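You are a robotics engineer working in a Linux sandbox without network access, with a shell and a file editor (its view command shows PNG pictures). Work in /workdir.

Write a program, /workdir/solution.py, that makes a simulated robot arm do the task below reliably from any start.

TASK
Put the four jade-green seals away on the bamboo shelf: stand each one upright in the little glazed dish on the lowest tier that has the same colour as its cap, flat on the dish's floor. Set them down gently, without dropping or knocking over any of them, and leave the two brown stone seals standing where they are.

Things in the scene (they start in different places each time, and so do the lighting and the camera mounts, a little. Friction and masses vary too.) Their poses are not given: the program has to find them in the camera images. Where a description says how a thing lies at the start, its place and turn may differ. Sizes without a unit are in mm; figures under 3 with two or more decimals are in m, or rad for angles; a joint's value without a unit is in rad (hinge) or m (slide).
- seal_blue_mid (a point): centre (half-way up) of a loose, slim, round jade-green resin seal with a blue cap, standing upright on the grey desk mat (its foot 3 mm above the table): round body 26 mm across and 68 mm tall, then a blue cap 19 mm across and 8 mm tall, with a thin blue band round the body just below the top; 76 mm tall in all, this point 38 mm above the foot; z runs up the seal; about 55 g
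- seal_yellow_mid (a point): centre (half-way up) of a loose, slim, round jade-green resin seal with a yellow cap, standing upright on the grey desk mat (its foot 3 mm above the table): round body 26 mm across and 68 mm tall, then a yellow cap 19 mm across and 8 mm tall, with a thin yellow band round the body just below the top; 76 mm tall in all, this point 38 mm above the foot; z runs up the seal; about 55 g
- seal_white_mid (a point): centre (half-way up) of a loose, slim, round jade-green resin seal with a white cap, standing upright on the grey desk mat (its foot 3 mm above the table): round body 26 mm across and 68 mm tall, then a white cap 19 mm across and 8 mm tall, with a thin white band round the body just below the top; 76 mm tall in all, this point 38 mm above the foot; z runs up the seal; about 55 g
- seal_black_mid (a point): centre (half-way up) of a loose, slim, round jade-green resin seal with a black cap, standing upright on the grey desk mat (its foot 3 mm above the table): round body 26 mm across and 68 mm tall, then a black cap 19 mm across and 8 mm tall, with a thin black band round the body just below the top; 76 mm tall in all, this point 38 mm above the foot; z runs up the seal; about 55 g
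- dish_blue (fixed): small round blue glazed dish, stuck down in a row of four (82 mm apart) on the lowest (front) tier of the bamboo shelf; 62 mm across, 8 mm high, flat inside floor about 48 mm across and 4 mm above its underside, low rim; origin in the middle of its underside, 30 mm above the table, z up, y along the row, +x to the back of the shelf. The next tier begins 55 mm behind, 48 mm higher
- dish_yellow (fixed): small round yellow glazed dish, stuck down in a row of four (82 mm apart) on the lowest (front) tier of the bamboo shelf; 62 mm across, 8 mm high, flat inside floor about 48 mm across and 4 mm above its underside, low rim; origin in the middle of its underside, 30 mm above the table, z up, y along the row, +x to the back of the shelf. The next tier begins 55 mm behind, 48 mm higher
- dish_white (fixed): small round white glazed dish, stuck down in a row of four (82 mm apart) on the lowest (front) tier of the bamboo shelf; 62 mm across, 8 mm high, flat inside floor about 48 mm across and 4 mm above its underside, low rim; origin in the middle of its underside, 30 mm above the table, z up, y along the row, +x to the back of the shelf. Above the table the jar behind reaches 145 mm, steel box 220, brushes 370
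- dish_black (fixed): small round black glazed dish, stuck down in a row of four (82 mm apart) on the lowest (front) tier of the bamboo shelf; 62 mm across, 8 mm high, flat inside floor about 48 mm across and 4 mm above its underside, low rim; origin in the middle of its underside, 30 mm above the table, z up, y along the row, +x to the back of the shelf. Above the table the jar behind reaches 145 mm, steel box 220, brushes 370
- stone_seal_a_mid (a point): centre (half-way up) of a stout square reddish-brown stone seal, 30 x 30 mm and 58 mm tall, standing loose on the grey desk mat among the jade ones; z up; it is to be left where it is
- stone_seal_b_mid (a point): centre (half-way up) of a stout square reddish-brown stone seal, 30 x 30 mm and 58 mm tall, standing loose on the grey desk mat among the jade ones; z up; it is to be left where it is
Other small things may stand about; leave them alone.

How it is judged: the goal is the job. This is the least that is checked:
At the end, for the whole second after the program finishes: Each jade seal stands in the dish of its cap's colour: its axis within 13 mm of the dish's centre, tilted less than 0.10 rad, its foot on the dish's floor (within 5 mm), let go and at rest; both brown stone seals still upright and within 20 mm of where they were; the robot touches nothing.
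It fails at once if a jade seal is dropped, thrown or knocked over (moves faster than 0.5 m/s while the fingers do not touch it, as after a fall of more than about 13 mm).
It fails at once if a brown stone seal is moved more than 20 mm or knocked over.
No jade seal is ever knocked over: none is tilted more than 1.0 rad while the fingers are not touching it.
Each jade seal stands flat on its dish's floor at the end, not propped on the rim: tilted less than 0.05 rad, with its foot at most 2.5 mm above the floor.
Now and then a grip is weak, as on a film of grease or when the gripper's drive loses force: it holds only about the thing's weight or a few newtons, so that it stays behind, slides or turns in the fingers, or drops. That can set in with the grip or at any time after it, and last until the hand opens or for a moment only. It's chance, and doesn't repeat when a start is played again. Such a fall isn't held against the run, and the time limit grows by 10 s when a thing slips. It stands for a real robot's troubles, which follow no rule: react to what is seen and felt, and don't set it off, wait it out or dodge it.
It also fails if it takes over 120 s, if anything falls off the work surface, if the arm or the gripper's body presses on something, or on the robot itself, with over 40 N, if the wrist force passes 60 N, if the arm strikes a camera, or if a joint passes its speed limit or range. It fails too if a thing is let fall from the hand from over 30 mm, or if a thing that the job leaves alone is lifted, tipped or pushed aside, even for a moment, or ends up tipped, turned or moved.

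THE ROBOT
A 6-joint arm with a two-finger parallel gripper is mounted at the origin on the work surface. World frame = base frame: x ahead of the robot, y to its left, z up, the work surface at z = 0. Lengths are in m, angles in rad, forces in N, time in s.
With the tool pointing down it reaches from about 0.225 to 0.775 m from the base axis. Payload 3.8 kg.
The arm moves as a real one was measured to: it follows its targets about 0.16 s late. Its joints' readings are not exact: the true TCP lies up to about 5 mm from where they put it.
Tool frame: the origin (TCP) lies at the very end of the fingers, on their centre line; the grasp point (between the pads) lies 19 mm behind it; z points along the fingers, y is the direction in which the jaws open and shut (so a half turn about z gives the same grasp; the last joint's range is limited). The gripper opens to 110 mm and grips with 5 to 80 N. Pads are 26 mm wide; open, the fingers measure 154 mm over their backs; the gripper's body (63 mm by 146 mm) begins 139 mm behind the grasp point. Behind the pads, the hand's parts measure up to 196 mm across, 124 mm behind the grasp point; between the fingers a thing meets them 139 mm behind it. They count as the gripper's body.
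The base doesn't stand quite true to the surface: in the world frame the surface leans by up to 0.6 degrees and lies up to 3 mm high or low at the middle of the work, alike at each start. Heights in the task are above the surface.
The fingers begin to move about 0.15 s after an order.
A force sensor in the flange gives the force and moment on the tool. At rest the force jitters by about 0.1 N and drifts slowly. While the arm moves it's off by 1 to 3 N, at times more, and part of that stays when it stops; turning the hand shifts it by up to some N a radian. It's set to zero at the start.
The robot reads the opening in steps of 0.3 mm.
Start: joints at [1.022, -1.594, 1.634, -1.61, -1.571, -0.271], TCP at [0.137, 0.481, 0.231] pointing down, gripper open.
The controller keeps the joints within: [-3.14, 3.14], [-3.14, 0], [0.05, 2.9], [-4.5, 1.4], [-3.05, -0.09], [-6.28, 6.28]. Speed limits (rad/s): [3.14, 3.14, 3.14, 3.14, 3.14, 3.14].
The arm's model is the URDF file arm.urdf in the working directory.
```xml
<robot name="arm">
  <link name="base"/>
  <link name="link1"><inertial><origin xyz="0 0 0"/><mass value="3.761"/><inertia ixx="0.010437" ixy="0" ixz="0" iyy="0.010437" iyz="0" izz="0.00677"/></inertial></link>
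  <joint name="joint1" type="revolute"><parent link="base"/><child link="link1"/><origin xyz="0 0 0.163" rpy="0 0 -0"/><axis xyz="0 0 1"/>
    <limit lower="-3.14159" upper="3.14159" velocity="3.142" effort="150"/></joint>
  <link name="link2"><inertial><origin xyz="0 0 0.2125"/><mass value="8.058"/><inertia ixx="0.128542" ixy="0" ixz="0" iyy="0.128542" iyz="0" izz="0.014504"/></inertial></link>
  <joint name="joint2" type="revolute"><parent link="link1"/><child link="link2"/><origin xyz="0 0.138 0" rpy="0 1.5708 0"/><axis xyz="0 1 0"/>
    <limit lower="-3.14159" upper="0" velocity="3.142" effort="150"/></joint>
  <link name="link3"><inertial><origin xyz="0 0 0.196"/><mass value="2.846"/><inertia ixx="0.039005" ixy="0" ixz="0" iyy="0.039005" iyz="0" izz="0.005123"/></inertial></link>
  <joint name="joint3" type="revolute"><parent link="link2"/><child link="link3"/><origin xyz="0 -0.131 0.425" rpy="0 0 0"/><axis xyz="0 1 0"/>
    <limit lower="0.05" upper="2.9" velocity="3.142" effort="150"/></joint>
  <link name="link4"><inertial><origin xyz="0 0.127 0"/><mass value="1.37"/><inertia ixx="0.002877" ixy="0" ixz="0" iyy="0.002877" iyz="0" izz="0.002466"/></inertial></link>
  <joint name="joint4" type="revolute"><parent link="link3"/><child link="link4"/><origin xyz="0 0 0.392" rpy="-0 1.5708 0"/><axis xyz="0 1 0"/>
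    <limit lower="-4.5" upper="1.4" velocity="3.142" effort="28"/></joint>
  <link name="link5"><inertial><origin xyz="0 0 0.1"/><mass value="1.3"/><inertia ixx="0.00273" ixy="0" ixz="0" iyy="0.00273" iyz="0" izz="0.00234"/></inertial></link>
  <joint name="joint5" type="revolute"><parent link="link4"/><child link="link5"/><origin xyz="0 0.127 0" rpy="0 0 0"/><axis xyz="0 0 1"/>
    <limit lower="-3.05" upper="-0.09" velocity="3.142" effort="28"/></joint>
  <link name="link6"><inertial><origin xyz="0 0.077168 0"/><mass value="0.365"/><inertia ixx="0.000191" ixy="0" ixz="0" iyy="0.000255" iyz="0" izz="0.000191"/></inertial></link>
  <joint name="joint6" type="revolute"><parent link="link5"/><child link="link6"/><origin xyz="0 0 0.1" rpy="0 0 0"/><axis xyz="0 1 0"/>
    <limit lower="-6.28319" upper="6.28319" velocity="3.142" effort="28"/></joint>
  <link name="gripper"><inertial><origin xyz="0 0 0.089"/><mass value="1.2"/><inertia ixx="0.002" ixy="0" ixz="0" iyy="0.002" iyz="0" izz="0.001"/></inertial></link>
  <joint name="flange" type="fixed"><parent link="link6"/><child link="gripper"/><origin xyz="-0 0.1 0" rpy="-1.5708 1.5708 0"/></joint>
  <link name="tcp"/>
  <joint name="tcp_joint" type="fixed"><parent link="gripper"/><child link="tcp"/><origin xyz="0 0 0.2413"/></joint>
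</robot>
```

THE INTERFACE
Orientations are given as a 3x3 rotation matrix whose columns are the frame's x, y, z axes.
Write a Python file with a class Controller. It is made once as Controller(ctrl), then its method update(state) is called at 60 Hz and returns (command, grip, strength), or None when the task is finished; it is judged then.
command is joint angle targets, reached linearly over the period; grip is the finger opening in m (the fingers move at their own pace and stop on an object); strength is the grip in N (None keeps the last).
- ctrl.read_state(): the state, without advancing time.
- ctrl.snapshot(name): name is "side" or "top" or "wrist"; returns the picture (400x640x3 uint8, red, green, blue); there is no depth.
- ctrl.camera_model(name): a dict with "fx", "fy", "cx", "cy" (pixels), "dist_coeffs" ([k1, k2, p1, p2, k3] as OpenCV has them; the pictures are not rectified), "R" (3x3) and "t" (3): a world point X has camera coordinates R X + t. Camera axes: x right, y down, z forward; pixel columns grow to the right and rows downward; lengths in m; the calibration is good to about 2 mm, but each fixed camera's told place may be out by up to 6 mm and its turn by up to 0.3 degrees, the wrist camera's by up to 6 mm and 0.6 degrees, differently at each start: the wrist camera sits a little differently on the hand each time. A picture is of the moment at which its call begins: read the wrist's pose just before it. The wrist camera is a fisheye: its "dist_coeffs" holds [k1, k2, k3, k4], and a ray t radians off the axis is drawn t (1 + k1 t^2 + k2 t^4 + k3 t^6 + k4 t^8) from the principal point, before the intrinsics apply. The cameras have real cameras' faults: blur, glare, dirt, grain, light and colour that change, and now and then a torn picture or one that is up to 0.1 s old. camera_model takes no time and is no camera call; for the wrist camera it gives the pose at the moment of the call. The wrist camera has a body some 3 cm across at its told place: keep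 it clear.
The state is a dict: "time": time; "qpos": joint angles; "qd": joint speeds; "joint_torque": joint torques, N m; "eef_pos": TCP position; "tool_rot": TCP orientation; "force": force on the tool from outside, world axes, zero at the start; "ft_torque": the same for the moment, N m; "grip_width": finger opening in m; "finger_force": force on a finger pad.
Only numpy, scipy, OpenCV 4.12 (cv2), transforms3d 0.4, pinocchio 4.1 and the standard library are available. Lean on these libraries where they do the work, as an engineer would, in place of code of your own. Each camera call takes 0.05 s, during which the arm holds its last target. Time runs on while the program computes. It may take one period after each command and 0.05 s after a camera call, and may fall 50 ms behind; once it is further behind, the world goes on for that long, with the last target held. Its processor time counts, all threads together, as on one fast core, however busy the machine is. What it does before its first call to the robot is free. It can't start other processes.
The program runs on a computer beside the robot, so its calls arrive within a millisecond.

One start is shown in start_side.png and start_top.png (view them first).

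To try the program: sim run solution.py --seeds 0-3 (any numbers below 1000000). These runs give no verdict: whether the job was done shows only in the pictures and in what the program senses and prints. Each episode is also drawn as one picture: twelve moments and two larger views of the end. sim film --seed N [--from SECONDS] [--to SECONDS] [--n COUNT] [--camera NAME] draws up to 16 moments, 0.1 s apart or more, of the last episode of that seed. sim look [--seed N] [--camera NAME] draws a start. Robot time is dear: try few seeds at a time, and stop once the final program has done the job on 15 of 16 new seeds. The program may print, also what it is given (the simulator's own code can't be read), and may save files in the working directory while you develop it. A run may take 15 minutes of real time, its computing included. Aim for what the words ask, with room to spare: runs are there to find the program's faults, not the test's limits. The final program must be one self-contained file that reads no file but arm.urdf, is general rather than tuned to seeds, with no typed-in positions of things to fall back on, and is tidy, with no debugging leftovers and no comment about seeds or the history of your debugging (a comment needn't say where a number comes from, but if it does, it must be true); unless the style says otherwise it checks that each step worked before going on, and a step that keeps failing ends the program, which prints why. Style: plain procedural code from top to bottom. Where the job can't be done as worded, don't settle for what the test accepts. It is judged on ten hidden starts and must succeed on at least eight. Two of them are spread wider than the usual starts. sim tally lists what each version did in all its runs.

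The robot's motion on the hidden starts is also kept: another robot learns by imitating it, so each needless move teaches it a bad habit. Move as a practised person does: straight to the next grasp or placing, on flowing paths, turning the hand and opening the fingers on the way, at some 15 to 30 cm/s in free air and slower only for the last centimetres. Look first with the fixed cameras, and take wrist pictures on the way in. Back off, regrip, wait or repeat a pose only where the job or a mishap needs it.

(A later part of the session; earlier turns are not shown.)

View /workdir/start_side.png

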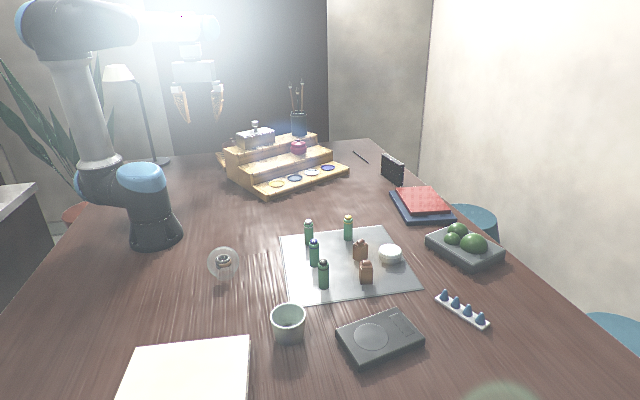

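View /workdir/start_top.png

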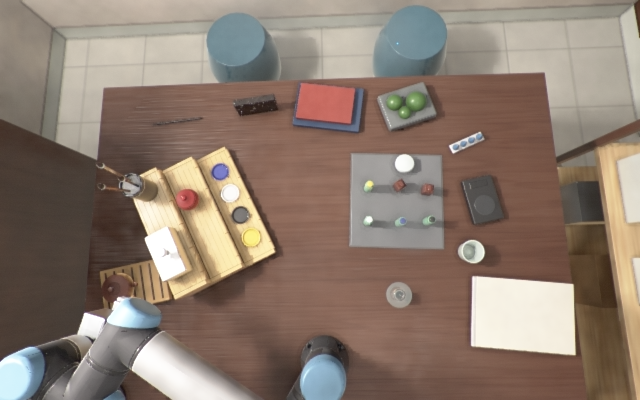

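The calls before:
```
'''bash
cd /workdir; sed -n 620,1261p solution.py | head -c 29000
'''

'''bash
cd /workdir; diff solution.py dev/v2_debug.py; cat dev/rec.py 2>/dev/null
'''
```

```text
    line = foot + 0.012 * UP + np.outer(np.arange(0.049, 0.067, 0.001), axis)
    profile = sample(view.colour, view.cam, line[:, None] + across).mean(1)
    return np.minimum(length(profile[4:-4] - profile[:-8]), length(profile[4:-4] - profile[8:])).max()


def green_overlap(view, green, clear, foot, axis):
    """Correlation between a seal's silhouette and the green around it."""
    outside = np.ones_like(clear)
    blot_out(outside, view.cam, cylinder_outline(view.cam, foot, axis, SEAL_R, BODY_H, 2)[0])
    pixels = project(view.cam, foot + axis * BODY_H / 2 + at_height(square_grid(0.054, 0.002), 0.0))
    pixels = pixels[lookup(clear, pixels) > 0.5]
    if len(pixels) < 500:
        return 0.0
    seen, expected = lookup(green, pixels), 1 - lookup(outside, pixels)
    seen = seen.clip(*np.percentile(seen, [75, 95]))
    return float(np.mean((seen - seen.mean()) * expected) / (seen.std() * expected.std() + 1e-9))


def loose_seal_fits(scene, view, spot):
    """Foot, score and axis of the standing and of the lying seal that best suit a green spot in a wrist picture."""
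    eye = camera_place(view.cam)

    def on_sight_line(z):
        return eye + (spot - eye) * (z - eye[2]) / (spot - eye)[2]

    def lying(angles, middle, reach):
        fits = [(*fit_seal(view, middle - axis * BODY_H / 2, axis, reach), axis)
                for axis in at_height(heading(angles), 0.0)]
        return max(fits, key=lambda fit: fit[1])

    ground = ground_height(scene, on_sight_line(DISH_FLOOR_Z + SEAL_R)[:2])
    upright = (*fit_seal(view, on_sight_line(ground + BODY_H / 2) - UP * BODY_H / 2, UP, 0.016), UP)
    foot, _, axis = lying(np.radians(np.arange(0, 180, 12)), on_sight_line(ground + SEAL_R), 0.022)
    ways = [lying(bearing(way) + np.radians(np.arange(-9, 10, 3)), foot + axis * BODY_H / 2, 0.014)
            for way in (axis, -axis)]
    return [upright, max(ways, key=lambda fit: fit[1] + 2 * band_strength(view, fit[0], fit[2]))]


def spot_loose_seal(scene, seal, view):
    """Foot and axis of a seal in a wrist picture that is none of the other seals, or None."""
    green, clear = green_mask(scene, seal, view)
    pixels = project(view.cam, at_height(PLAN, SEAL_R))
    blobs = cv2.morphologyEx(cv2.blur(lookup(green, pixels), (3, 3)), cv2.MORPH_TOPHAT, disc(0.027))
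    spots = peaks(cv2.GaussianBlur(blobs * lookup(clear, pixels), (0, 0), 4) * IN_REACH, 2, 0.05)
    best, found = 0.0, None
    for spot in at_height(spots, SEAL_R):
        for foot, score, axis in loose_seal_fits(scene, view, spot):
            overlap = green_overlap(view, green, clear, foot, axis)
            if score > SEEN and overlap > 0.35 and score + overlap > best:
                best, found = score + overlap, (foot, axis)
    return found


def clutter_around(scene, view, foot, axis):
    """Places near a fallen seal that look unlike the bare table, and are not mat, shelf or seal."""
    places = foot[:2] + axis[:2] * SEAL_H / 2 + square_grid(0.12, 0.004)
    clear = view.clear.copy()
    blot_out_seal(clear, view.cam, foot, axis, 0.004)
    pixels = project(view.cam, at_height(places, 0.02))
    table = ((lookup(clear, pixels) > 0.5) & (lookup(np.float32(scene.mat), plan_pixels(places)) == 0)
             & (shelf_height(scene, places, margin=0.012) == 0))
    if table.sum() < 300:
        return np.zeros((0, 2))
    colour = lookup(cv2.blur(view.colour, (5, 5)), pixels[table])
    tint = np.stack([redness(colour), blueness(colour)], 1)
    unlike = places[table][length(tint - np.median(tint, 0)) > 0.3]
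    return unlike[length(unlike - places.mean(0)) < 0.08]


def new_green_spots(arm, scene, seal):
    """Places where the fixed cameras show green that was not there at the start."""
    score = np.zeros(PLAN.shape[:2], np.float32)
    for name, before in scene.first_views.items():
        view = fixed_view(arm, name)
        green, clear = green_mask(scene, seal, view)
        grey = np.median(greenness(plan_view(view, MAT_Z))[scene.mat])
        fresh = np.minimum(green - greenness(before.colour), green - grey).clip(0) * clear
        score += cv2.GaussianBlur(sample(fresh, view.cam, at_height(PLAN, SEAL_R)), (0, 0), 4)
    return peaks(score * IN_REACH, 2, 0.12)


# ---------------------------------------------------------------- motion

def connect(ctrl):
    model = pin.buildModelFromUrdf("arm.urdf")
    state = ctrl.read_state()
    return SimpleNamespace(ctrl=ctrl, model=model, data=model.createData(), tcp=model.getFrameId("tcp"),
                           state=state, q=np.array(state["qpos"]), forces=[], strokes=[],
                           goal=np.r_[state["eef_pos"], bearing(state["tool_rot"][:, 0]), 0.0], clear_at=0.0,
                           grip=OPENING, holding=False,
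                           mount=np.zeros(3), mount_scores=np.zeros(len(mount_offsets())))


def now(arm):
    return arm.state["time"]


def solve_joints(arm, pose, q):
    """Joint angles near q that give a pose, or None if there are none well within the limits."""
    rotation = tool_rotation(*pose[3:])
    for _ in range(12):
        jacobian = pin.computeFrameJacobian(arm.model, arm.data, q, arm.tcp, pin.LOCAL_WORLD_ALIGNED)
        frame = pin.updateFramePlacement(arm.model, arm.data, arm.tcp)
        error = np.r_[pose[:3] - frame.translation, pin.log3(rotation @ frame.rotation.T)]
        if length(error) < 1e-5:
            room = np.minimum(q - arm.model.lowerPositionLimit, arm.model.upperPositionLimit - q)
            return q if room.min() > 0.05 else None
        q = q + np.linalg.solve(jacobian, error).clip(-0.3, 0.3)
    return None


def target(arm, time):
    """The pose to be at: the goal, less what is left of each stroke."""
    pose = arm.goal.copy()
    for start, duration, change in arm.strokes:
        pose -= change * (1 + np.cos(np.pi * np.clip((time - start) / duration, 0, 1))) / 2
    return pose


def stroke(arm, start, duration, xy=None, z=None, yaw=None, pitch=None):
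    """Add a smooth move of some of the pose's parts; gives the time at which it ends."""
    goal = arm.goal.copy()
    for part, value in ((slice(0, 2), xy), (2, z), (3, yaw), (4, pitch)):
        if value is not None:
            goal[part] = value
    arm.strokes = [s for s in arm.strokes if s[0] + s[1] > now(arm)] + [(start, duration, goal - arm.goal)]
    arm.goal = goal
    return start + duration


def travel(arm, xy, yaw, pitch=0.0):
    """Set off for a place as soon as the hand is clear; gives the times of departure and arrival."""
    arm.state = arm.ctrl.read_state()
    turn = max(abs(yaw - arm.goal[3]), abs(pitch - arm.goal[4]))
    duration = max(length(xy - arm.goal[:2]) / SPEED, turn / TURN_SPEED, 0.8)
    start = max(now(arm), arm.clear_at)
    return start, stroke(arm, start, duration, xy=xy, yaw=yaw, pitch=pitch)


def rise(arm, z):
    """Go up, and note when the hand will be high enough to begin moving sideways."""
    arm.state = arm.ctrl.read_state()
    height = z - arm.goal[2]
    if height > 0:
        duration = 0.35 + height / SPEED
        stroke(arm, now(arm), duration, z=z)
        arm.clear_at = now(arm) + 0.52 * duration


def steer(arm, xy):
    stroke(arm, now(arm), max(0.35, length(xy - arm.goal[:2]) / 0.04), xy=xy)


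def halt(arm):
    """Drop all strokes; what sideways speed there is runs out smoothly."""
    pose = target(arm, now(arm))
    run_out = (target(arm, now(arm) + PERIOD) - pose) / PERIOD * [1, 1, 0, 1, 1] * 0.4 / np.pi
    arm.goal, arm.strokes = pose + run_out, [(now(arm) - 0.2, 0.4, 2 * run_out)]


def tick(arm, ahead=0.0):
    """Command one period of the motion, and notice if a held seal has gone."""
    q = solve_joints(arm, target(arm, now(arm) + PERIOD + ahead), arm.q)
    if q is None:
        raise Failure("a target is out of the arm's reach")
    arm.q = q
    yield q, arm.grip, GRIP_FORCE
    arm.state = arm.ctrl.read_state()
    arm.forces = arm.forces[-19:] + [arm.state["force"][2]]
    if arm.holding and arm.state["grip_width"] < 0.012:
        raise Mishap("the seal slipped out of the fingers")


def pressed(arm, force):
    """Whether something has just begun to push the hand up by more than a force."""
    return min(arm.forces[-2:]) - np.median(arm.forces) > force


def run_until(arm, time, stop=lambda: False):
    """Follow the motion until a time; gives True if stop() ends it sooner."""
    while now(arm) < time:
        if stop():
            return True
        yield from tick(arm)
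    return False


def stop_sinking(arm):
    arm.strokes = [(start, duration, change * [1, 1, 0, 1, 1]) for start, duration, change in arm.strokes]
    arm.goal[2] = arm.state["eef_pos"][2]


def touch_down(arm, time, lowest):
    """Follow the descent until a time or a bump, then creep; gives whether it touched above the lowest height."""
    if (yield from run_until(arm, time, lambda: pressed(arm, BUMP_FORCE))):
        stop_sinking(arm)
        yield from run_until(arm, now(arm) + 0.4)
    while not pressed(arm, TOUCH_FORCE):
        if arm.goal[2] <= lowest:
            return False
        arm.goal[2] -= CREEP * PERIOD
        yield from tick(arm)
    stop_sinking(arm)
    return True


def open_fingers(arm, opening=OPENING):
    arm.holding, arm.grip = False, opening
    if not (yield from run_until(arm, now(arm) + 1.5, lambda: arm.state["grip_width"] > opening - 0.008)):
        raise Failure("the fingers do not open")


def look(arm):
    """Take a wrist picture without breaking the motion."""
    yield from tick(arm, ahead=0.025)
    state, cam = arm.state, arm.ctrl.camera_model("wrist")
    colour = log_colour(arm.ctrl.snapshot("wrist"))
    arm.state = arm.ctrl.read_state()
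    told_cam = dict(cam, R=cam["R"] @ state["tool_rot"], t=cam["R"] @ state["eef_pos"] + cam["t"])
    correction = told_cam["R"] @ arm.mount
    tool_cam = dict(told_cam, t=told_cam["t"] + correction)
    jacobian = pin.computeFrameJacobian(arm.model, arm.data, state["qpos"], arm.tcp, pin.LOCAL_WORLD_ALIGNED)
    twist = jacobian @ state["qd"]
    return SimpleNamespace(colour=colour, cam=dict(cam, t=cam["t"] + correction), tool_cam=tool_cam, told_cam=told_cam,
                           clear=clear_of_hand(tool_cam, state["grip_width"], colour.shape[:2]),
                           width=state["grip_width"], tcp=state["eef_pos"],
                           speed=length(twist[:3] * [1, 1, 0.3]) + 0.05 * length(twist[3:]))


# ---------------------------------------------------------------- choosing poses

def grasp_yaw(arm, scene, seal):
    """The hand's heading for a standing seal, with room for the fingers and little turning; and its cost."""
    inward = bearing(seal.foot) - np.pi
    yaws = inward + np.radians(np.arange(-100, 101, 5))
    around = obstacles(scene, seal)
    offsets = (around[:, :2] - seal.foot[:2]).T
    thickness = np.interp(around[:, 3] - seal.foot[2] - GRASP_H, *FINGER_BACK)
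    x = np.abs(heading(yaws) @ offsets) - PAD_HALF
    y = np.abs(heading(yaws + np.pi / 2) @ offsets) - OPENING / 2 - thickness
    room = (np.hypot(x.clip(0), y.clip(0)) - around[:, 2]).min(1)
    cost = 150 * np.maximum(0.016 - room, 0) + 0.2 * np.abs(yaws - arm.goal[3]) + 0.25 * np.abs(yaws - inward - 0.3)
    return yaws[cost.argmin()], cost.min()


def next_seal(arm, scene):
    """The seal that is nearest, most surely seen and easiest to get the fingers around."""
    def cost(seal):
        unsure = 0.0 if seal.sightings else 4 * max(0.8 - seal.clearness, 0)
        return grasp_yaw(arm, scene, seal)[1] + 2 * length(seal.foot[:2] - arm.goal[:2]) + unsure
    return min(waiting(scene), key=cost)


def colour_of(scene, seal):
    """Index of a seal's cap colour, given that each colour comes once."""
    free = [colour for colour in range(4) if all(other.dish != colour for other in scene.seals)]
    seals = [seal] + [other for other in waiting(scene) if other is not seal]
    return free[linear_sum_assignment([other.cap[free] for other in seals], maximize=True)[1][0]]


def hand_room(arm, scene, seal, pose, opening, ground):
    """Least room around the hand at a pose over some ground, up to 12 mm; -1 if the arm cannot get there well."""
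    q, above = arm.q, np.r_[pose[:2], SEARCH_Z, pose[3:]]
    for step in [*np.linspace(np.r_[arm.goal[:2], SEARCH_Z, arm.goal[3:]], above, 6), pose]:
        q = solve_joints(arm, step, q)
        if q is None or not 0.5 < q[2] < 2.6:
            return -1.0
    wrist = np.array([arm.data.oMi[joint].translation for joint in (4, 5, 6)])
    if length(wrist[:, :2]).min() < 0.2 or wrist[:, 2].min() < 0.17:
        return -1.0
    depth, x, side, share = np.array(np.meshgrid(np.arange(0, 0.125, 0.006), [-PAD_HALF, 0, PAD_HALF], [-1, 1],
                                                 [0, 0.5, 1])).reshape(4, -1)
    fingers = np.stack([x, side * (opening / 2 + share * np.interp(depth, *FINGER_BACK)), -depth], 1)
    body = list(itertools.product((-0.035, 0.035), np.linspace(-0.1, 0.1, 9), (-0.14, -0.18, -0.24)))
    camera = list(itertools.product((-0.1, -0.06), (0.0, 0.045), (-0.2, -0.245)))
    points = np.vstack([pose[:3] + np.vstack([fingers, body, camera]) @ tool_rotation(*pose[3:]).T, wrist - 0.06 * UP])
    around = obstacles(scene, seal)
    room = np.maximum(length(points[:, None, :2] - around[:, :2]) - around[:, 2], points[:, 2:] - around[:, 3]).min()
    for margin in (0.012, 0.009, 0.006, 0.003, 0.0):
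        shelf = shelf_height(scene, points[:, :2], SHELF_LOADED, margin)
        if np.any((shelf > ground + 0.01) & (shelf + margin > points[:, 2])):
            room = min(room, margin - 0.003)
    low = points[points[:, 2] < 0.025, :2]
    return min(room, 0.012, length(low[:, None] - scene.clutter).min(initial=1.0) - 0.002)


def roomiest(arm, scene, seal, grasps):
    """Room, pose and opening of the first of the (pose, opening) grasps that have the most room."""
    rated = [(hand_room(arm, scene, seal, pose, opening, pose[2]), pose, opening) for pose, opening in grasps]
    return max(rated, key=lambda choice: round(choice[0] / 0.003))


def leaning_grasps(foot, axis):
    """Grasps of a lying seal with the hand leaning over the cap, so that a quarter turn stands the seal up."""
    yaw = nearest_turn(bearing(-axis), bearing(foot) - np.pi)
    return [(np.r_[foot + along * axis + (PAD_HALF * np.sin(lean) - SEAL_R) * UP, yaw, -lean], opening)
            for opening, lean, along in itertools.product((OPENING, 0.038), (0.6, 0.4), (0.036, 0.024, 0.048))]


def upright_grasps(foot, axis):
    """Grasps of a lying seal from straight above: across the body, or from end to end."""
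    inward, base = bearing(foot) - np.pi, foot - SEAL_R * UP
    across = [(np.r_[base + along * axis, nearest_turn(bearing(axis), inward, np.pi), 0.0], 0.04)
              for along in (0.036, 0.022, 0.05, 0.01, 0.058)]
    endwise = [(np.r_[base + axis * SEAL_H / 2 + aside * np.cross(axis, UP),
                      nearest_turn(bearing(axis) + np.pi / 2, inward, np.pi), 0.0], SEAL_H + 0.026)
               for aside in (0.0, 0.005, -0.005, 0.009, -0.009)]
    return across + endwise


def open_spot(arm, scene, seal):
    """Foot and axis for laying a seal down between mat and shelf, where a leaning hand can take it."""
    row = scene.dishes.mean(0)
    aside = np.outer(np.linspace(-0.08, 0.08, 9), heading(bearing(row - scene.middle) + np.pi / 2))
    spots = (np.linspace(scene.middle, row, 25)[:, None] + aside).reshape(-1, 2)
    around = obstacles(scene, seal)
    room = np.minimum((length(spots[:, None] - around[:, :2]) - around[:, 2]).min(1),
                      (row - spots) @ shelf_back(scene) + TIERS[0][0])
    for index in np.argsort(0.15 * length(spots - seal.foot[:2]) - room.clip(0, 0.08))[:40:4]:
        for turn in (0.0, -0.7, 0.7, -1.4):
            axis = at_height(heading(bearing(spots[index]) + turn), 0.0)
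            foot = at_height(spots[index], ground_height(scene, spots[index]) + SEAL_R) - axis * SEAL_H / 2
            if room[index] > 0.05 and roomiest(arm, scene, seal, leaning_grasps(foot, axis)[:1])[0] > 0.01:
                return foot, axis
    raise Failure("there is no open place to which a fallen seal could be moved")


def placing_pose(scene, dish, hold, yaw, pitch):
    """The pose at which the held seal's foot is on the middle of a dish's floor."""
    foot = tool_rotation(yaw, pitch) @ (hold.foot - hold.slide * hold.axis)
    return np.r_[at_height(scene.dishes[dish], DISH_FLOOR_Z) - foot, yaw, pitch]


def placing_turn(arm, scene, seal, dish, hold):
    """Heading and pitch for setting a seal down: about along the row, or leaning clear of shelf and seals."""
    inward = bearing(scene.dishes[dish]) - np.pi
    if hold.lean == 0:
        along = nearest_turn(bearing(scene.dishes[0] - scene.dishes[1]), inward, np.pi)
        return np.clip(arm.goal[3], along - 0.5, along + 0.5), 0.0
    front = nearest_turn(bearing(-shelf_back(scene)), inward)
    poses = [placing_pose(scene, dish, hold, front + turn, hold.lean) for turn in (-0.3, 0.0, -0.6, 0.3, 0.6, -0.9)]
    rooms = [hand_room(arm, scene, seal, pose, OPENING, DISH_FLOOR_Z) for pose in poses]
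    if max(rooms) < 0.001:
        raise Failure("there is no room to stand a fallen seal in its dish")
    return poses[np.argmax(rooms)][3:]


# ---------------------------------------------------------------- picking

def sure_of(seal):
    """Whether two sightings, one of them a close and slow one, agree with the seal's place."""
    doubts = [spread for place, spread in seal.sightings if length(place - seal.foot[:2]) < 0.002 + spread]
    return len(doubts) >= 2 and min(doubts) < 0.005


def approach_standing(arm, scene, seal):
    """Move over a standing seal, looking on the way, and lower the open fingers around it."""
    start, arrival = travel(arm, seal.foot[:2], grasp_yaw(arm, scene, seal)[0])
    above = seal.foot[2] + SEAL_H + 0.022
    duration = max(0.8, (arm.goal[2] - above) / 0.12)
    stroke(arm, arrival + 0.3 - duration, duration, z=above)
    seal.sightings = [(place, max(spread, 0.006)) for place, spread in seal.sightings]

    first_trip = not arm.mount_scores.any()
    for share in (0.2, 0.35, 0.5, 0.62) if first_trip else ():
        yield from run_until(arm, start + share * (arrival - start) + LAG)
        scene.passing_views.append((yield from look(arm)))
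        correct_mount(arm, scene.passing_views[-1])
    for moment in (-0.45, -0.2, 0.0, 0.15, 0.35, 0.55, 0.75):
        yield from run_until(arm, arrival + moment)
        view = yield from look(arm)
        if first_trip and moment < 0:
            correct_mount(arm, view)
        sight_seals(scene, view)
        steer(arm, seal.foot[:2])
        if moment >= 0 and sure_of(seal):
            break
    else:
        raise Mishap("the seal does not stand where it was expected")

    end = stroke(arm, now(arm), 0.85, z=seal.foot[2] + GRASP_H)
    yield from run_until(arm, now(arm) + 0.15)
    sight_seals(scene, (yield from look(arm)))
    steer(arm, seal.foot[:2])
    if (yield from run_until(arm, end + 0.02, lambda: pressed(arm, BUMP_FORCE))):
        raise Mishap("the fingers met something on the way down")


def approach_lying(arm, scene, seal, pose, opening):
    """Lower the open fingers around a lying seal until their tips feel what it lies on."""
    arm.grip = opening
    rise(arm, SEARCH_Z)
    _, arrival = travel(arm, pose[:2], *pose[3:])
    near = stroke(arm, arrival - 0.3, 1.1, z=pose[2] + 0.045)
    end = stroke(arm, near - 0.3, 1.4, z=pose[2] + 0.009)
    yield from run_until(arm, arrival + LAG)
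    touched = yield from touch_down(arm, end, pose[2] - 0.012)
    if arm.goal[2] > pose[2] + 0.012:
        tips = pose[:2] + np.outer([-0.5, 0.5], opening * heading(pose[3] + np.pi / 2))
        scene.things = np.vstack([scene.things] + [[*tip, 0.005, arm.goal[2]] for tip in tips])
        raise Mishap("the fingers met something on the way down")
    if touched and arm.goal[2] < pose[2] + 0.004:
        seal.foot = seal.foot + (arm.goal[2] - pose[2]) * UP
    yield from run_until(arm, stroke(arm, now(arm), 0.2, z=arm.goal[2] + 0.0015))


def close_fingers(arm, scene, seal):
    """Grip the seal between the fingers; gives where it then is in the tool frame."""
    rotation = tool_rotation(*arm.goal[3:])
    width = SEAL_H if abs(rotation[:, 1] @ seal.axis) > 0.7 else 2 * SEAL_R
    arm.grip = 0.0
    yield from tick(arm)
    if scene.passing_views:
        review_dishes(scene)
    yield from run_until(arm, now(arm) + 0.8, lambda: arm.state["finger_force"] > 0.8 * GRIP_FORCE)
    view = yield from look(arm)
    if abs(arm.state["grip_width"] - width) > 0.007:
        raise Mishap("the fingers did not close on the seal")
    arm.holding = True
    axis = rotation.T @ seal.axis
    foot = rotation.T @ (seal.foot - arm.goal[:3]) * [1, 0, 1] - [0, axis[1] * SEAL_H / 2, 0]
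    return SimpleNamespace(foot=foot, axis=axis, lean=0.0 if standing(seal) else np.pi / 2 + arm.goal[4], slide=0.0,
                           pattern=head_pattern(view, foot[None], axis)[0] if standing(seal) else None)


def grip_is_weak(arm):
    return arm.state["finger_force"] < 0.6 * GRIP_FORCE or arm.state["grip_width"] < 0.021


def pick_up(arm, scene, seal):
    """Grip and lift. If the grip gives while the seal is still over its place, put it back and grip afresh."""
    low, opening = arm.goal[2], arm.grip
    for _ in range(TRIES):
        hold = yield from close_fingers(arm, scene, seal)
        rise(arm, CARRY_Z if standing(seal) else SEARCH_Z)
        if not (yield from run_until(arm, arm.clear_at - 0.15, lambda: grip_is_weak(arm))):
            track_slide((yield from look(arm)), hold)
            if hold.slide < 0.008 and not (yield from run_until(arm, arm.clear_at, lambda: grip_is_weak(arm))):
                return hold
        print(f"{now(arm):.1f} s: the grip is weak; gripping again")
        halt(arm)
        if arm.goal[2] > low + 0.025:  # let the fingers show whether they still have the seal
            yield from run_until(arm, now(arm) + 0.25)
        end = stroke(arm, now(arm), 0.25 + (arm.goal[2] - low) / 0.06, z=low)
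        yield from run_until(arm, now(arm) + 0.2)
        yield from touch_down(arm, end + 0.05, low)
        yield from open_fingers(arm, opening)
        if arm.goal[2] > low + 0.002:
            yield from run_until(arm, stroke(arm, now(arm), 0.3 + (arm.goal[2] - low) / 0.08, z=low))
    raise Mishap("the grip does not hold")


# ---------------------------------------------------------------- finding a lost seal

def take_stock(scene, seal, view, foot, axis):
    """Note where a lost seal was found. It may have upset others, so check its cap and the filled dishes."""
    cap = cap_scores(view, foot, axis)
    if cap.max() > 0.08 and cap[colour_of(scene, seal)] < -0.15:
        seal.cap = 20 * cap
    seal.foot, seal.axis, seal.lost, seal.surveyed, seal.sightings = foot, axis, False, None, []
    scene.clutter = clutter_around(scene, view, foot, axis)
    for other in scene.seals:
        if other.dish is not None and in_view(view, other.foot + np.outer([0.0, SEAL_H], UP)).all():
            if fit_seal(view, other.foot, UP, 0.012)[1] < 0.8 * SEEN:
                other.dish, other.lost = None, True


def hover_over(arm, scene, spot):
    """Put the wrist camera above a place, staying in front of the tall things on the shelf."""
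    back = shelf_back(scene)
    above = unit(spot) * np.clip(length(spot) - 0.04, 0.27, 0.72)
    above -= back * max((above - scene.dishes[0]) @ back - 0.02, 0.0)
    rise(arm, SEARCH_Z)
    yield from run_until(arm, travel(arm, above, bearing(above) - np.pi)[1] + LAG)


def spots_to_search(arm, scene, seal):
    yield seal.foot[:2]
    yield from new_green_spots(arm, scene, seal)
    yield scene.middle


def search(arm, scene, seal):
    """Find a seal that was dropped or is not where it was expected, and see it at rest from close above."""
    yield from run_until(arm, arm.clear_at + 0.3)
    arm.grip = OPENING
    for spot in spots_to_search(arm, scene, seal):
        before = None
        for _ in range(10):
            if arm.goal[4] != 0 or length(spot - arm.goal[:2] + 0.05 * heading(arm.goal[3])) > 0.09:
                yield from hover_over(arm, scene, spot)
            view = yield from look(arm)
            found = spot_loose_seal(scene, seal, view)
            if found is None and before is None:
                break
            if found is not None:
                foot, axis = found
                if before is not None and length(foot - before[0]) < 0.003 and axis @ before[1] > 0.99:
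                    take_stock(scene, seal, view, foot, axis)
                    return
                spot = (foot + axis * BODY_H / 2)[:2]
            before = found
            yield from run_until(arm, now(arm) + 0.15)
    raise Failure("a lost seal cannot be found")


# ---------------------------------------------------------------- placing

def set_down(arm, scene, seal, dish, hold):
    """Carry the seal to its dish, looking on the way, and lower it until it touches; gives whether all felt right."""
    yaw, pitch = placing_turn(arm, scene, seal, dish, hold)
    pose = placing_pose(scene, dish, hold, yaw, pitch)
    _, arrival = travel(arm, pose[:2], yaw, pitch)
    margin = 0.016 if hold.lean else 0.005
    low = stroke(arm, arrival - (0.0 if hold.lean else 0.5), 1.2, z=pose[2] + margin)
    scene.dish_sightings = [(place, 1.5 * spread, index) for place, spread, index in scene.dish_sightings[-24:]]
    for moment in (arrival - 0.4, arrival - 0.1, arrival + 0.1, arrival + 0.3):
        yield from run_until(arm, moment)
        view = yield from look(arm)
        track_slide(view, hold)
        blot_out_seal(view.clear, view.tool_cam, hold.foot - hold.slide * hold.axis, hold.axis, 0.002)
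        sight_dishes(scene, view)
        pose = placing_pose(scene, dish, hold, yaw, pitch)
        steer(arm, pose[:2])
        stroke(arm, now(arm), max(low - now(arm), 0.3), z=pose[2] + margin + 0.2 * abs(hold.slide))
    touched = yield from touch_down(arm, low - 0.08, pose[2] - max(hold.slide, 0.0) - margin - 0.005)
    miss = arm.goal[2] - pose[2]
    return touched and abs(miss) < 0.003 and abs(hold.slide) < 0.002 and not hold.lean


def stands_in_dish(arm, scene, dish, felt_right):
    """Whether the seal just let go stands well inside its dish. Touch decides if the pictures cannot."""
    for moment in (arm.clear_at - 0.1, arm.clear_at + 0.15):
        yield from run_until(arm, moment)
        view = yield from look(arm)
        foot, score = fit_seal(view, at_height(scene.dishes[dish], DISH_FLOOR_Z), UP, 0.016)
        if score > SEEN and length(foot[:2] - scene.dishes[dish]) < CENTRED:
            return True
        if felt_right and score < 2 * SEEN:
            return True
    return False


# ---------------------------------------------------------------- taking up a fallen seal

def move_into_the_open(arm, scene, seal):
    """Lift a fallen seal from a tight place and lay it where there is room to lean the hand."""
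    room, pose, opening = roomiest(arm, scene, seal, upright_grasps(seal.foot, seal.axis))
    if room < -0.002:
        raise Failure("a fallen seal lies where the fingers cannot get around it")
    foot, axis = open_spot(arm, scene, seal)
    yield from approach_lying(arm, scene, seal, pose, opening)
    hold = yield from pick_up(arm, scene, seal)
    yaw = nearest_turn(pose[3] + bearing(axis) - bearing(seal.axis), bearing(foot) - np.pi)
    tip = foot - tool_rotation(yaw, 0.0) @ hold.foot
    _, arrival = travel(arm, tip[:2], yaw)
    end = stroke(arm, arrival - 0.3, 1.3, z=tip[2] + 0.008)
    yield from run_until(arm, arrival + LAG)
    yield from touch_down(arm, end, tip[2] - 0.008)
    yield from open_fingers(arm, opening)
    seal.foot, seal.axis = foot, axis
    rise(arm, SEARCH_Z)
    yield from search(arm, scene, seal)


def take_fallen(arm, scene, seal):
    """Bring the leaning hand around a lying seal."""
    room, pose, opening = roomiest(arm, scene, seal, leaning_grasps(seal.foot, seal.axis))
    if room < 0.005:
        yield from move_into_the_open(arm, scene, seal)
        room, pose, opening = roomiest(arm, scene, seal, leaning_grasps(seal.foot, seal.axis))
    if standing(seal) or room < 0.005:
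        raise Mishap("a fallen seal does not lie as it was put")
    yield from approach_lying(arm, scene, seal, pose, opening)


# ---------------------------------------------------------------- the job

def put_away(arm, scene, seal):
    """One try at taking a seal from wherever it is to its dish."""
    if seal.lost:
        yield from search(arm, scene, seal)
        dish = colour_of(scene, seal)
        if standing(seal) and length(seal.foot[:2] - scene.dishes[dish]) < CENTRED:
            seal.dish = dish
            return
    yield from (approach_standing if standing(seal) else take_fallen)(arm, scene, seal)
    hold = yield from pick_up(arm, scene, seal)
    dish = colour_of(scene, seal)
    felt_right =
```

```text
37,38d36
< 
< # The checks.
39a38
> ARC_POINTS = 11
41a41
> DBG = print
54,55d53
< ARC_POINTS = 11  # points on each end of a cylinder's outline
< 
367c365
<     """Unit vector from the row of dishes to the back of the shelf, away from the mat."""
---
>     """Unit vector from the row of dishes to the back of the shelf, which faces the mat."""
438c436
<     """Foot and score of the seal that best fits: a green body, with edges of any colour around body and cap."""
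---
>     """Foot and score of the seal whose body is best outlined in green, and whose body and cap by edges of any colour."""
465,468d462
< def mount_offsets():
<     return at_height(square_grid(0.012, 0.001)[:, None], np.arange(-0.009, 0.0091, 0.003)).reshape(-1, 3)
< 
< 
471c465
<     offsets = mount_offsets()
---
>     offsets = at_height(square_grid(0.012, 0.001)[:, None], np.arange(-0.009, 0.0091, 0.003)).reshape(-1, 3)
536a531
>         DBG("seal", np.round((foot - seal.foot)[:2] * 1000, 1), round(score, 2), round(view.speed, 2))
559a555
>         DBG("dish", index, len(shown), np.round((centre[:2] - scene.dishes[index]) * 1000, 1), round(score, 2), round(view.speed, 2))
603a600
>     DBG("slide", round(slides[match.argmax()] * 1000), match.max().round(2), match[0].round(2))
646,647c643
<         fits = [(*fit_seal(view, middle - axis * BODY_H / 2, axis, reach), axis)
<                 for axis in at_height(heading(angles), 0.0)]
---
>         fits = [(*fit_seal(view, middle - axis * BODY_H / 2, axis, reach), axis) for axis in at_height(heading(angles), 0.0)]
653,654c649,650
<     ways = [lying(bearing(way) + np.radians(np.arange(-9, 10, 3)), foot + axis * BODY_H / 2, 0.014)
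<             for way in (axis, -axis)]
---
>     ways = [lying(bearing(way) + np.radians(np.arange(-9, 10, 3)), foot + axis * BODY_H / 2, 0.014) for way in (axis, -axis)]
>     DBG("ways", [(round(w[1], 2), round(band_strength(view, w[0], w[2]), 2)) for w in ways])
667a664
>             DBG("loose", foot.round(3), axis.round(2), round(score, 2), round(overlap, 2))
709,710c706
<                            grip=OPENING, holding=False,
<                            mount=np.zeros(3), mount_scores=np.zeros(len(mount_offsets())))
---
>                            grip=OPENING, holding=False, mount=np.zeros(3), mount_scores=0.0)
813c809
<     """Follow the descent until a time or a bump, then creep; gives whether it touched above the lowest height."""
---
>     """Follow the descent until a time or a bump, then creep; gives whether a touch ended it above the lowest height."""
907c903
<     """Room, pose and opening of the first of the (pose, opening) grasps that have the most room."""
---
>     """Room, pose and opening of the first (pose, opening) among those with the most room; the tips touch the ground."""
932,934c928,930
<     row = scene.dishes.mean(0)
<     aside = np.outer(np.linspace(-0.08, 0.08, 9), heading(bearing(row - scene.middle) + np.pi / 2))
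<     spots = (np.linspace(scene.middle, row, 25)[:, None] + aside).reshape(-1, 2)
---
>     mat, row = scene.middle, scene.dishes.mean(0)
>     way = unit(row - mat)
>     spots = (np.linspace(mat, row, 25)[:, None] + np.outer(np.linspace(-0.08, 0.08, 9), [way[1], -way[0]])).reshape(-1, 2)
961a958
>     DBG("leaning place", np.round(rooms, 3))
983c980
<     first_trip = not arm.mount_scores.any()
---
>     first_trip = np.isscalar(arm.mount_scores)
1020a1018
>     DBG("ground", touched, (arm.goal[2] - pose[2]) * 1000)
1072,1073d1069
< # ---------------------------------------------------------------- finding a lost seal
< 
1146a1143
>     DBG("touch", touched, round(now(arm), 2), round(miss * 1000, 1), hold.slide)
1155a1153
>         DBG("placed", np.round((foot[:2] - scene.dishes[dish]) * 1000, 1), round(score, 2))
1163,1164d1160
< # ---------------------------------------------------------------- taking up a fallen seal
< 
1167a1164
>     DBG("tight", room, pose.round(3), opening)
1190a1188
>     DBG("lying grasp", room, pose.round(3), opening)
1196,1197d1193
< # ---------------------------------------------------------------- the job
< 
1199d1194
<     """One try at taking a seal from wherever it is to its dish."""
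1208a1204
>     DBG("colour", COLOURS[dish], seal.cap.round(2), hold.foot.round(4), arm.mount.round(4))


import pickle as _p, time as _t, os as _o
class _Rec:
    def __init__(s,c):
        s.c=c; s.name='/workdir/data/g_%d_%d.pkl'%(_t.time()*1000,_o.getpid()); s.f=open(s.name,'wb'); print('FILE',s.name)
    def put(s,*a): _p.dump(a,s.f); s.f.flush()
    def read_state(s): return s.c.read_state()
    def camera_model(s,n): return s.c.camera_model(n)
    def snapshot(s,n):
        st=s.c.read_state(); m=s.c.camera_model(n); im=s.c.snapshot(n); s.put('pic',n,st,m,im); return im
_C=Controller
class Controller:
    def __init__(s,ctrl): s.r=_Rec(ctrl); s.c=_C(s.r)
    def update(s,st):
        r=s.c.update(st); s.r.put('tick',st,r); return r
```

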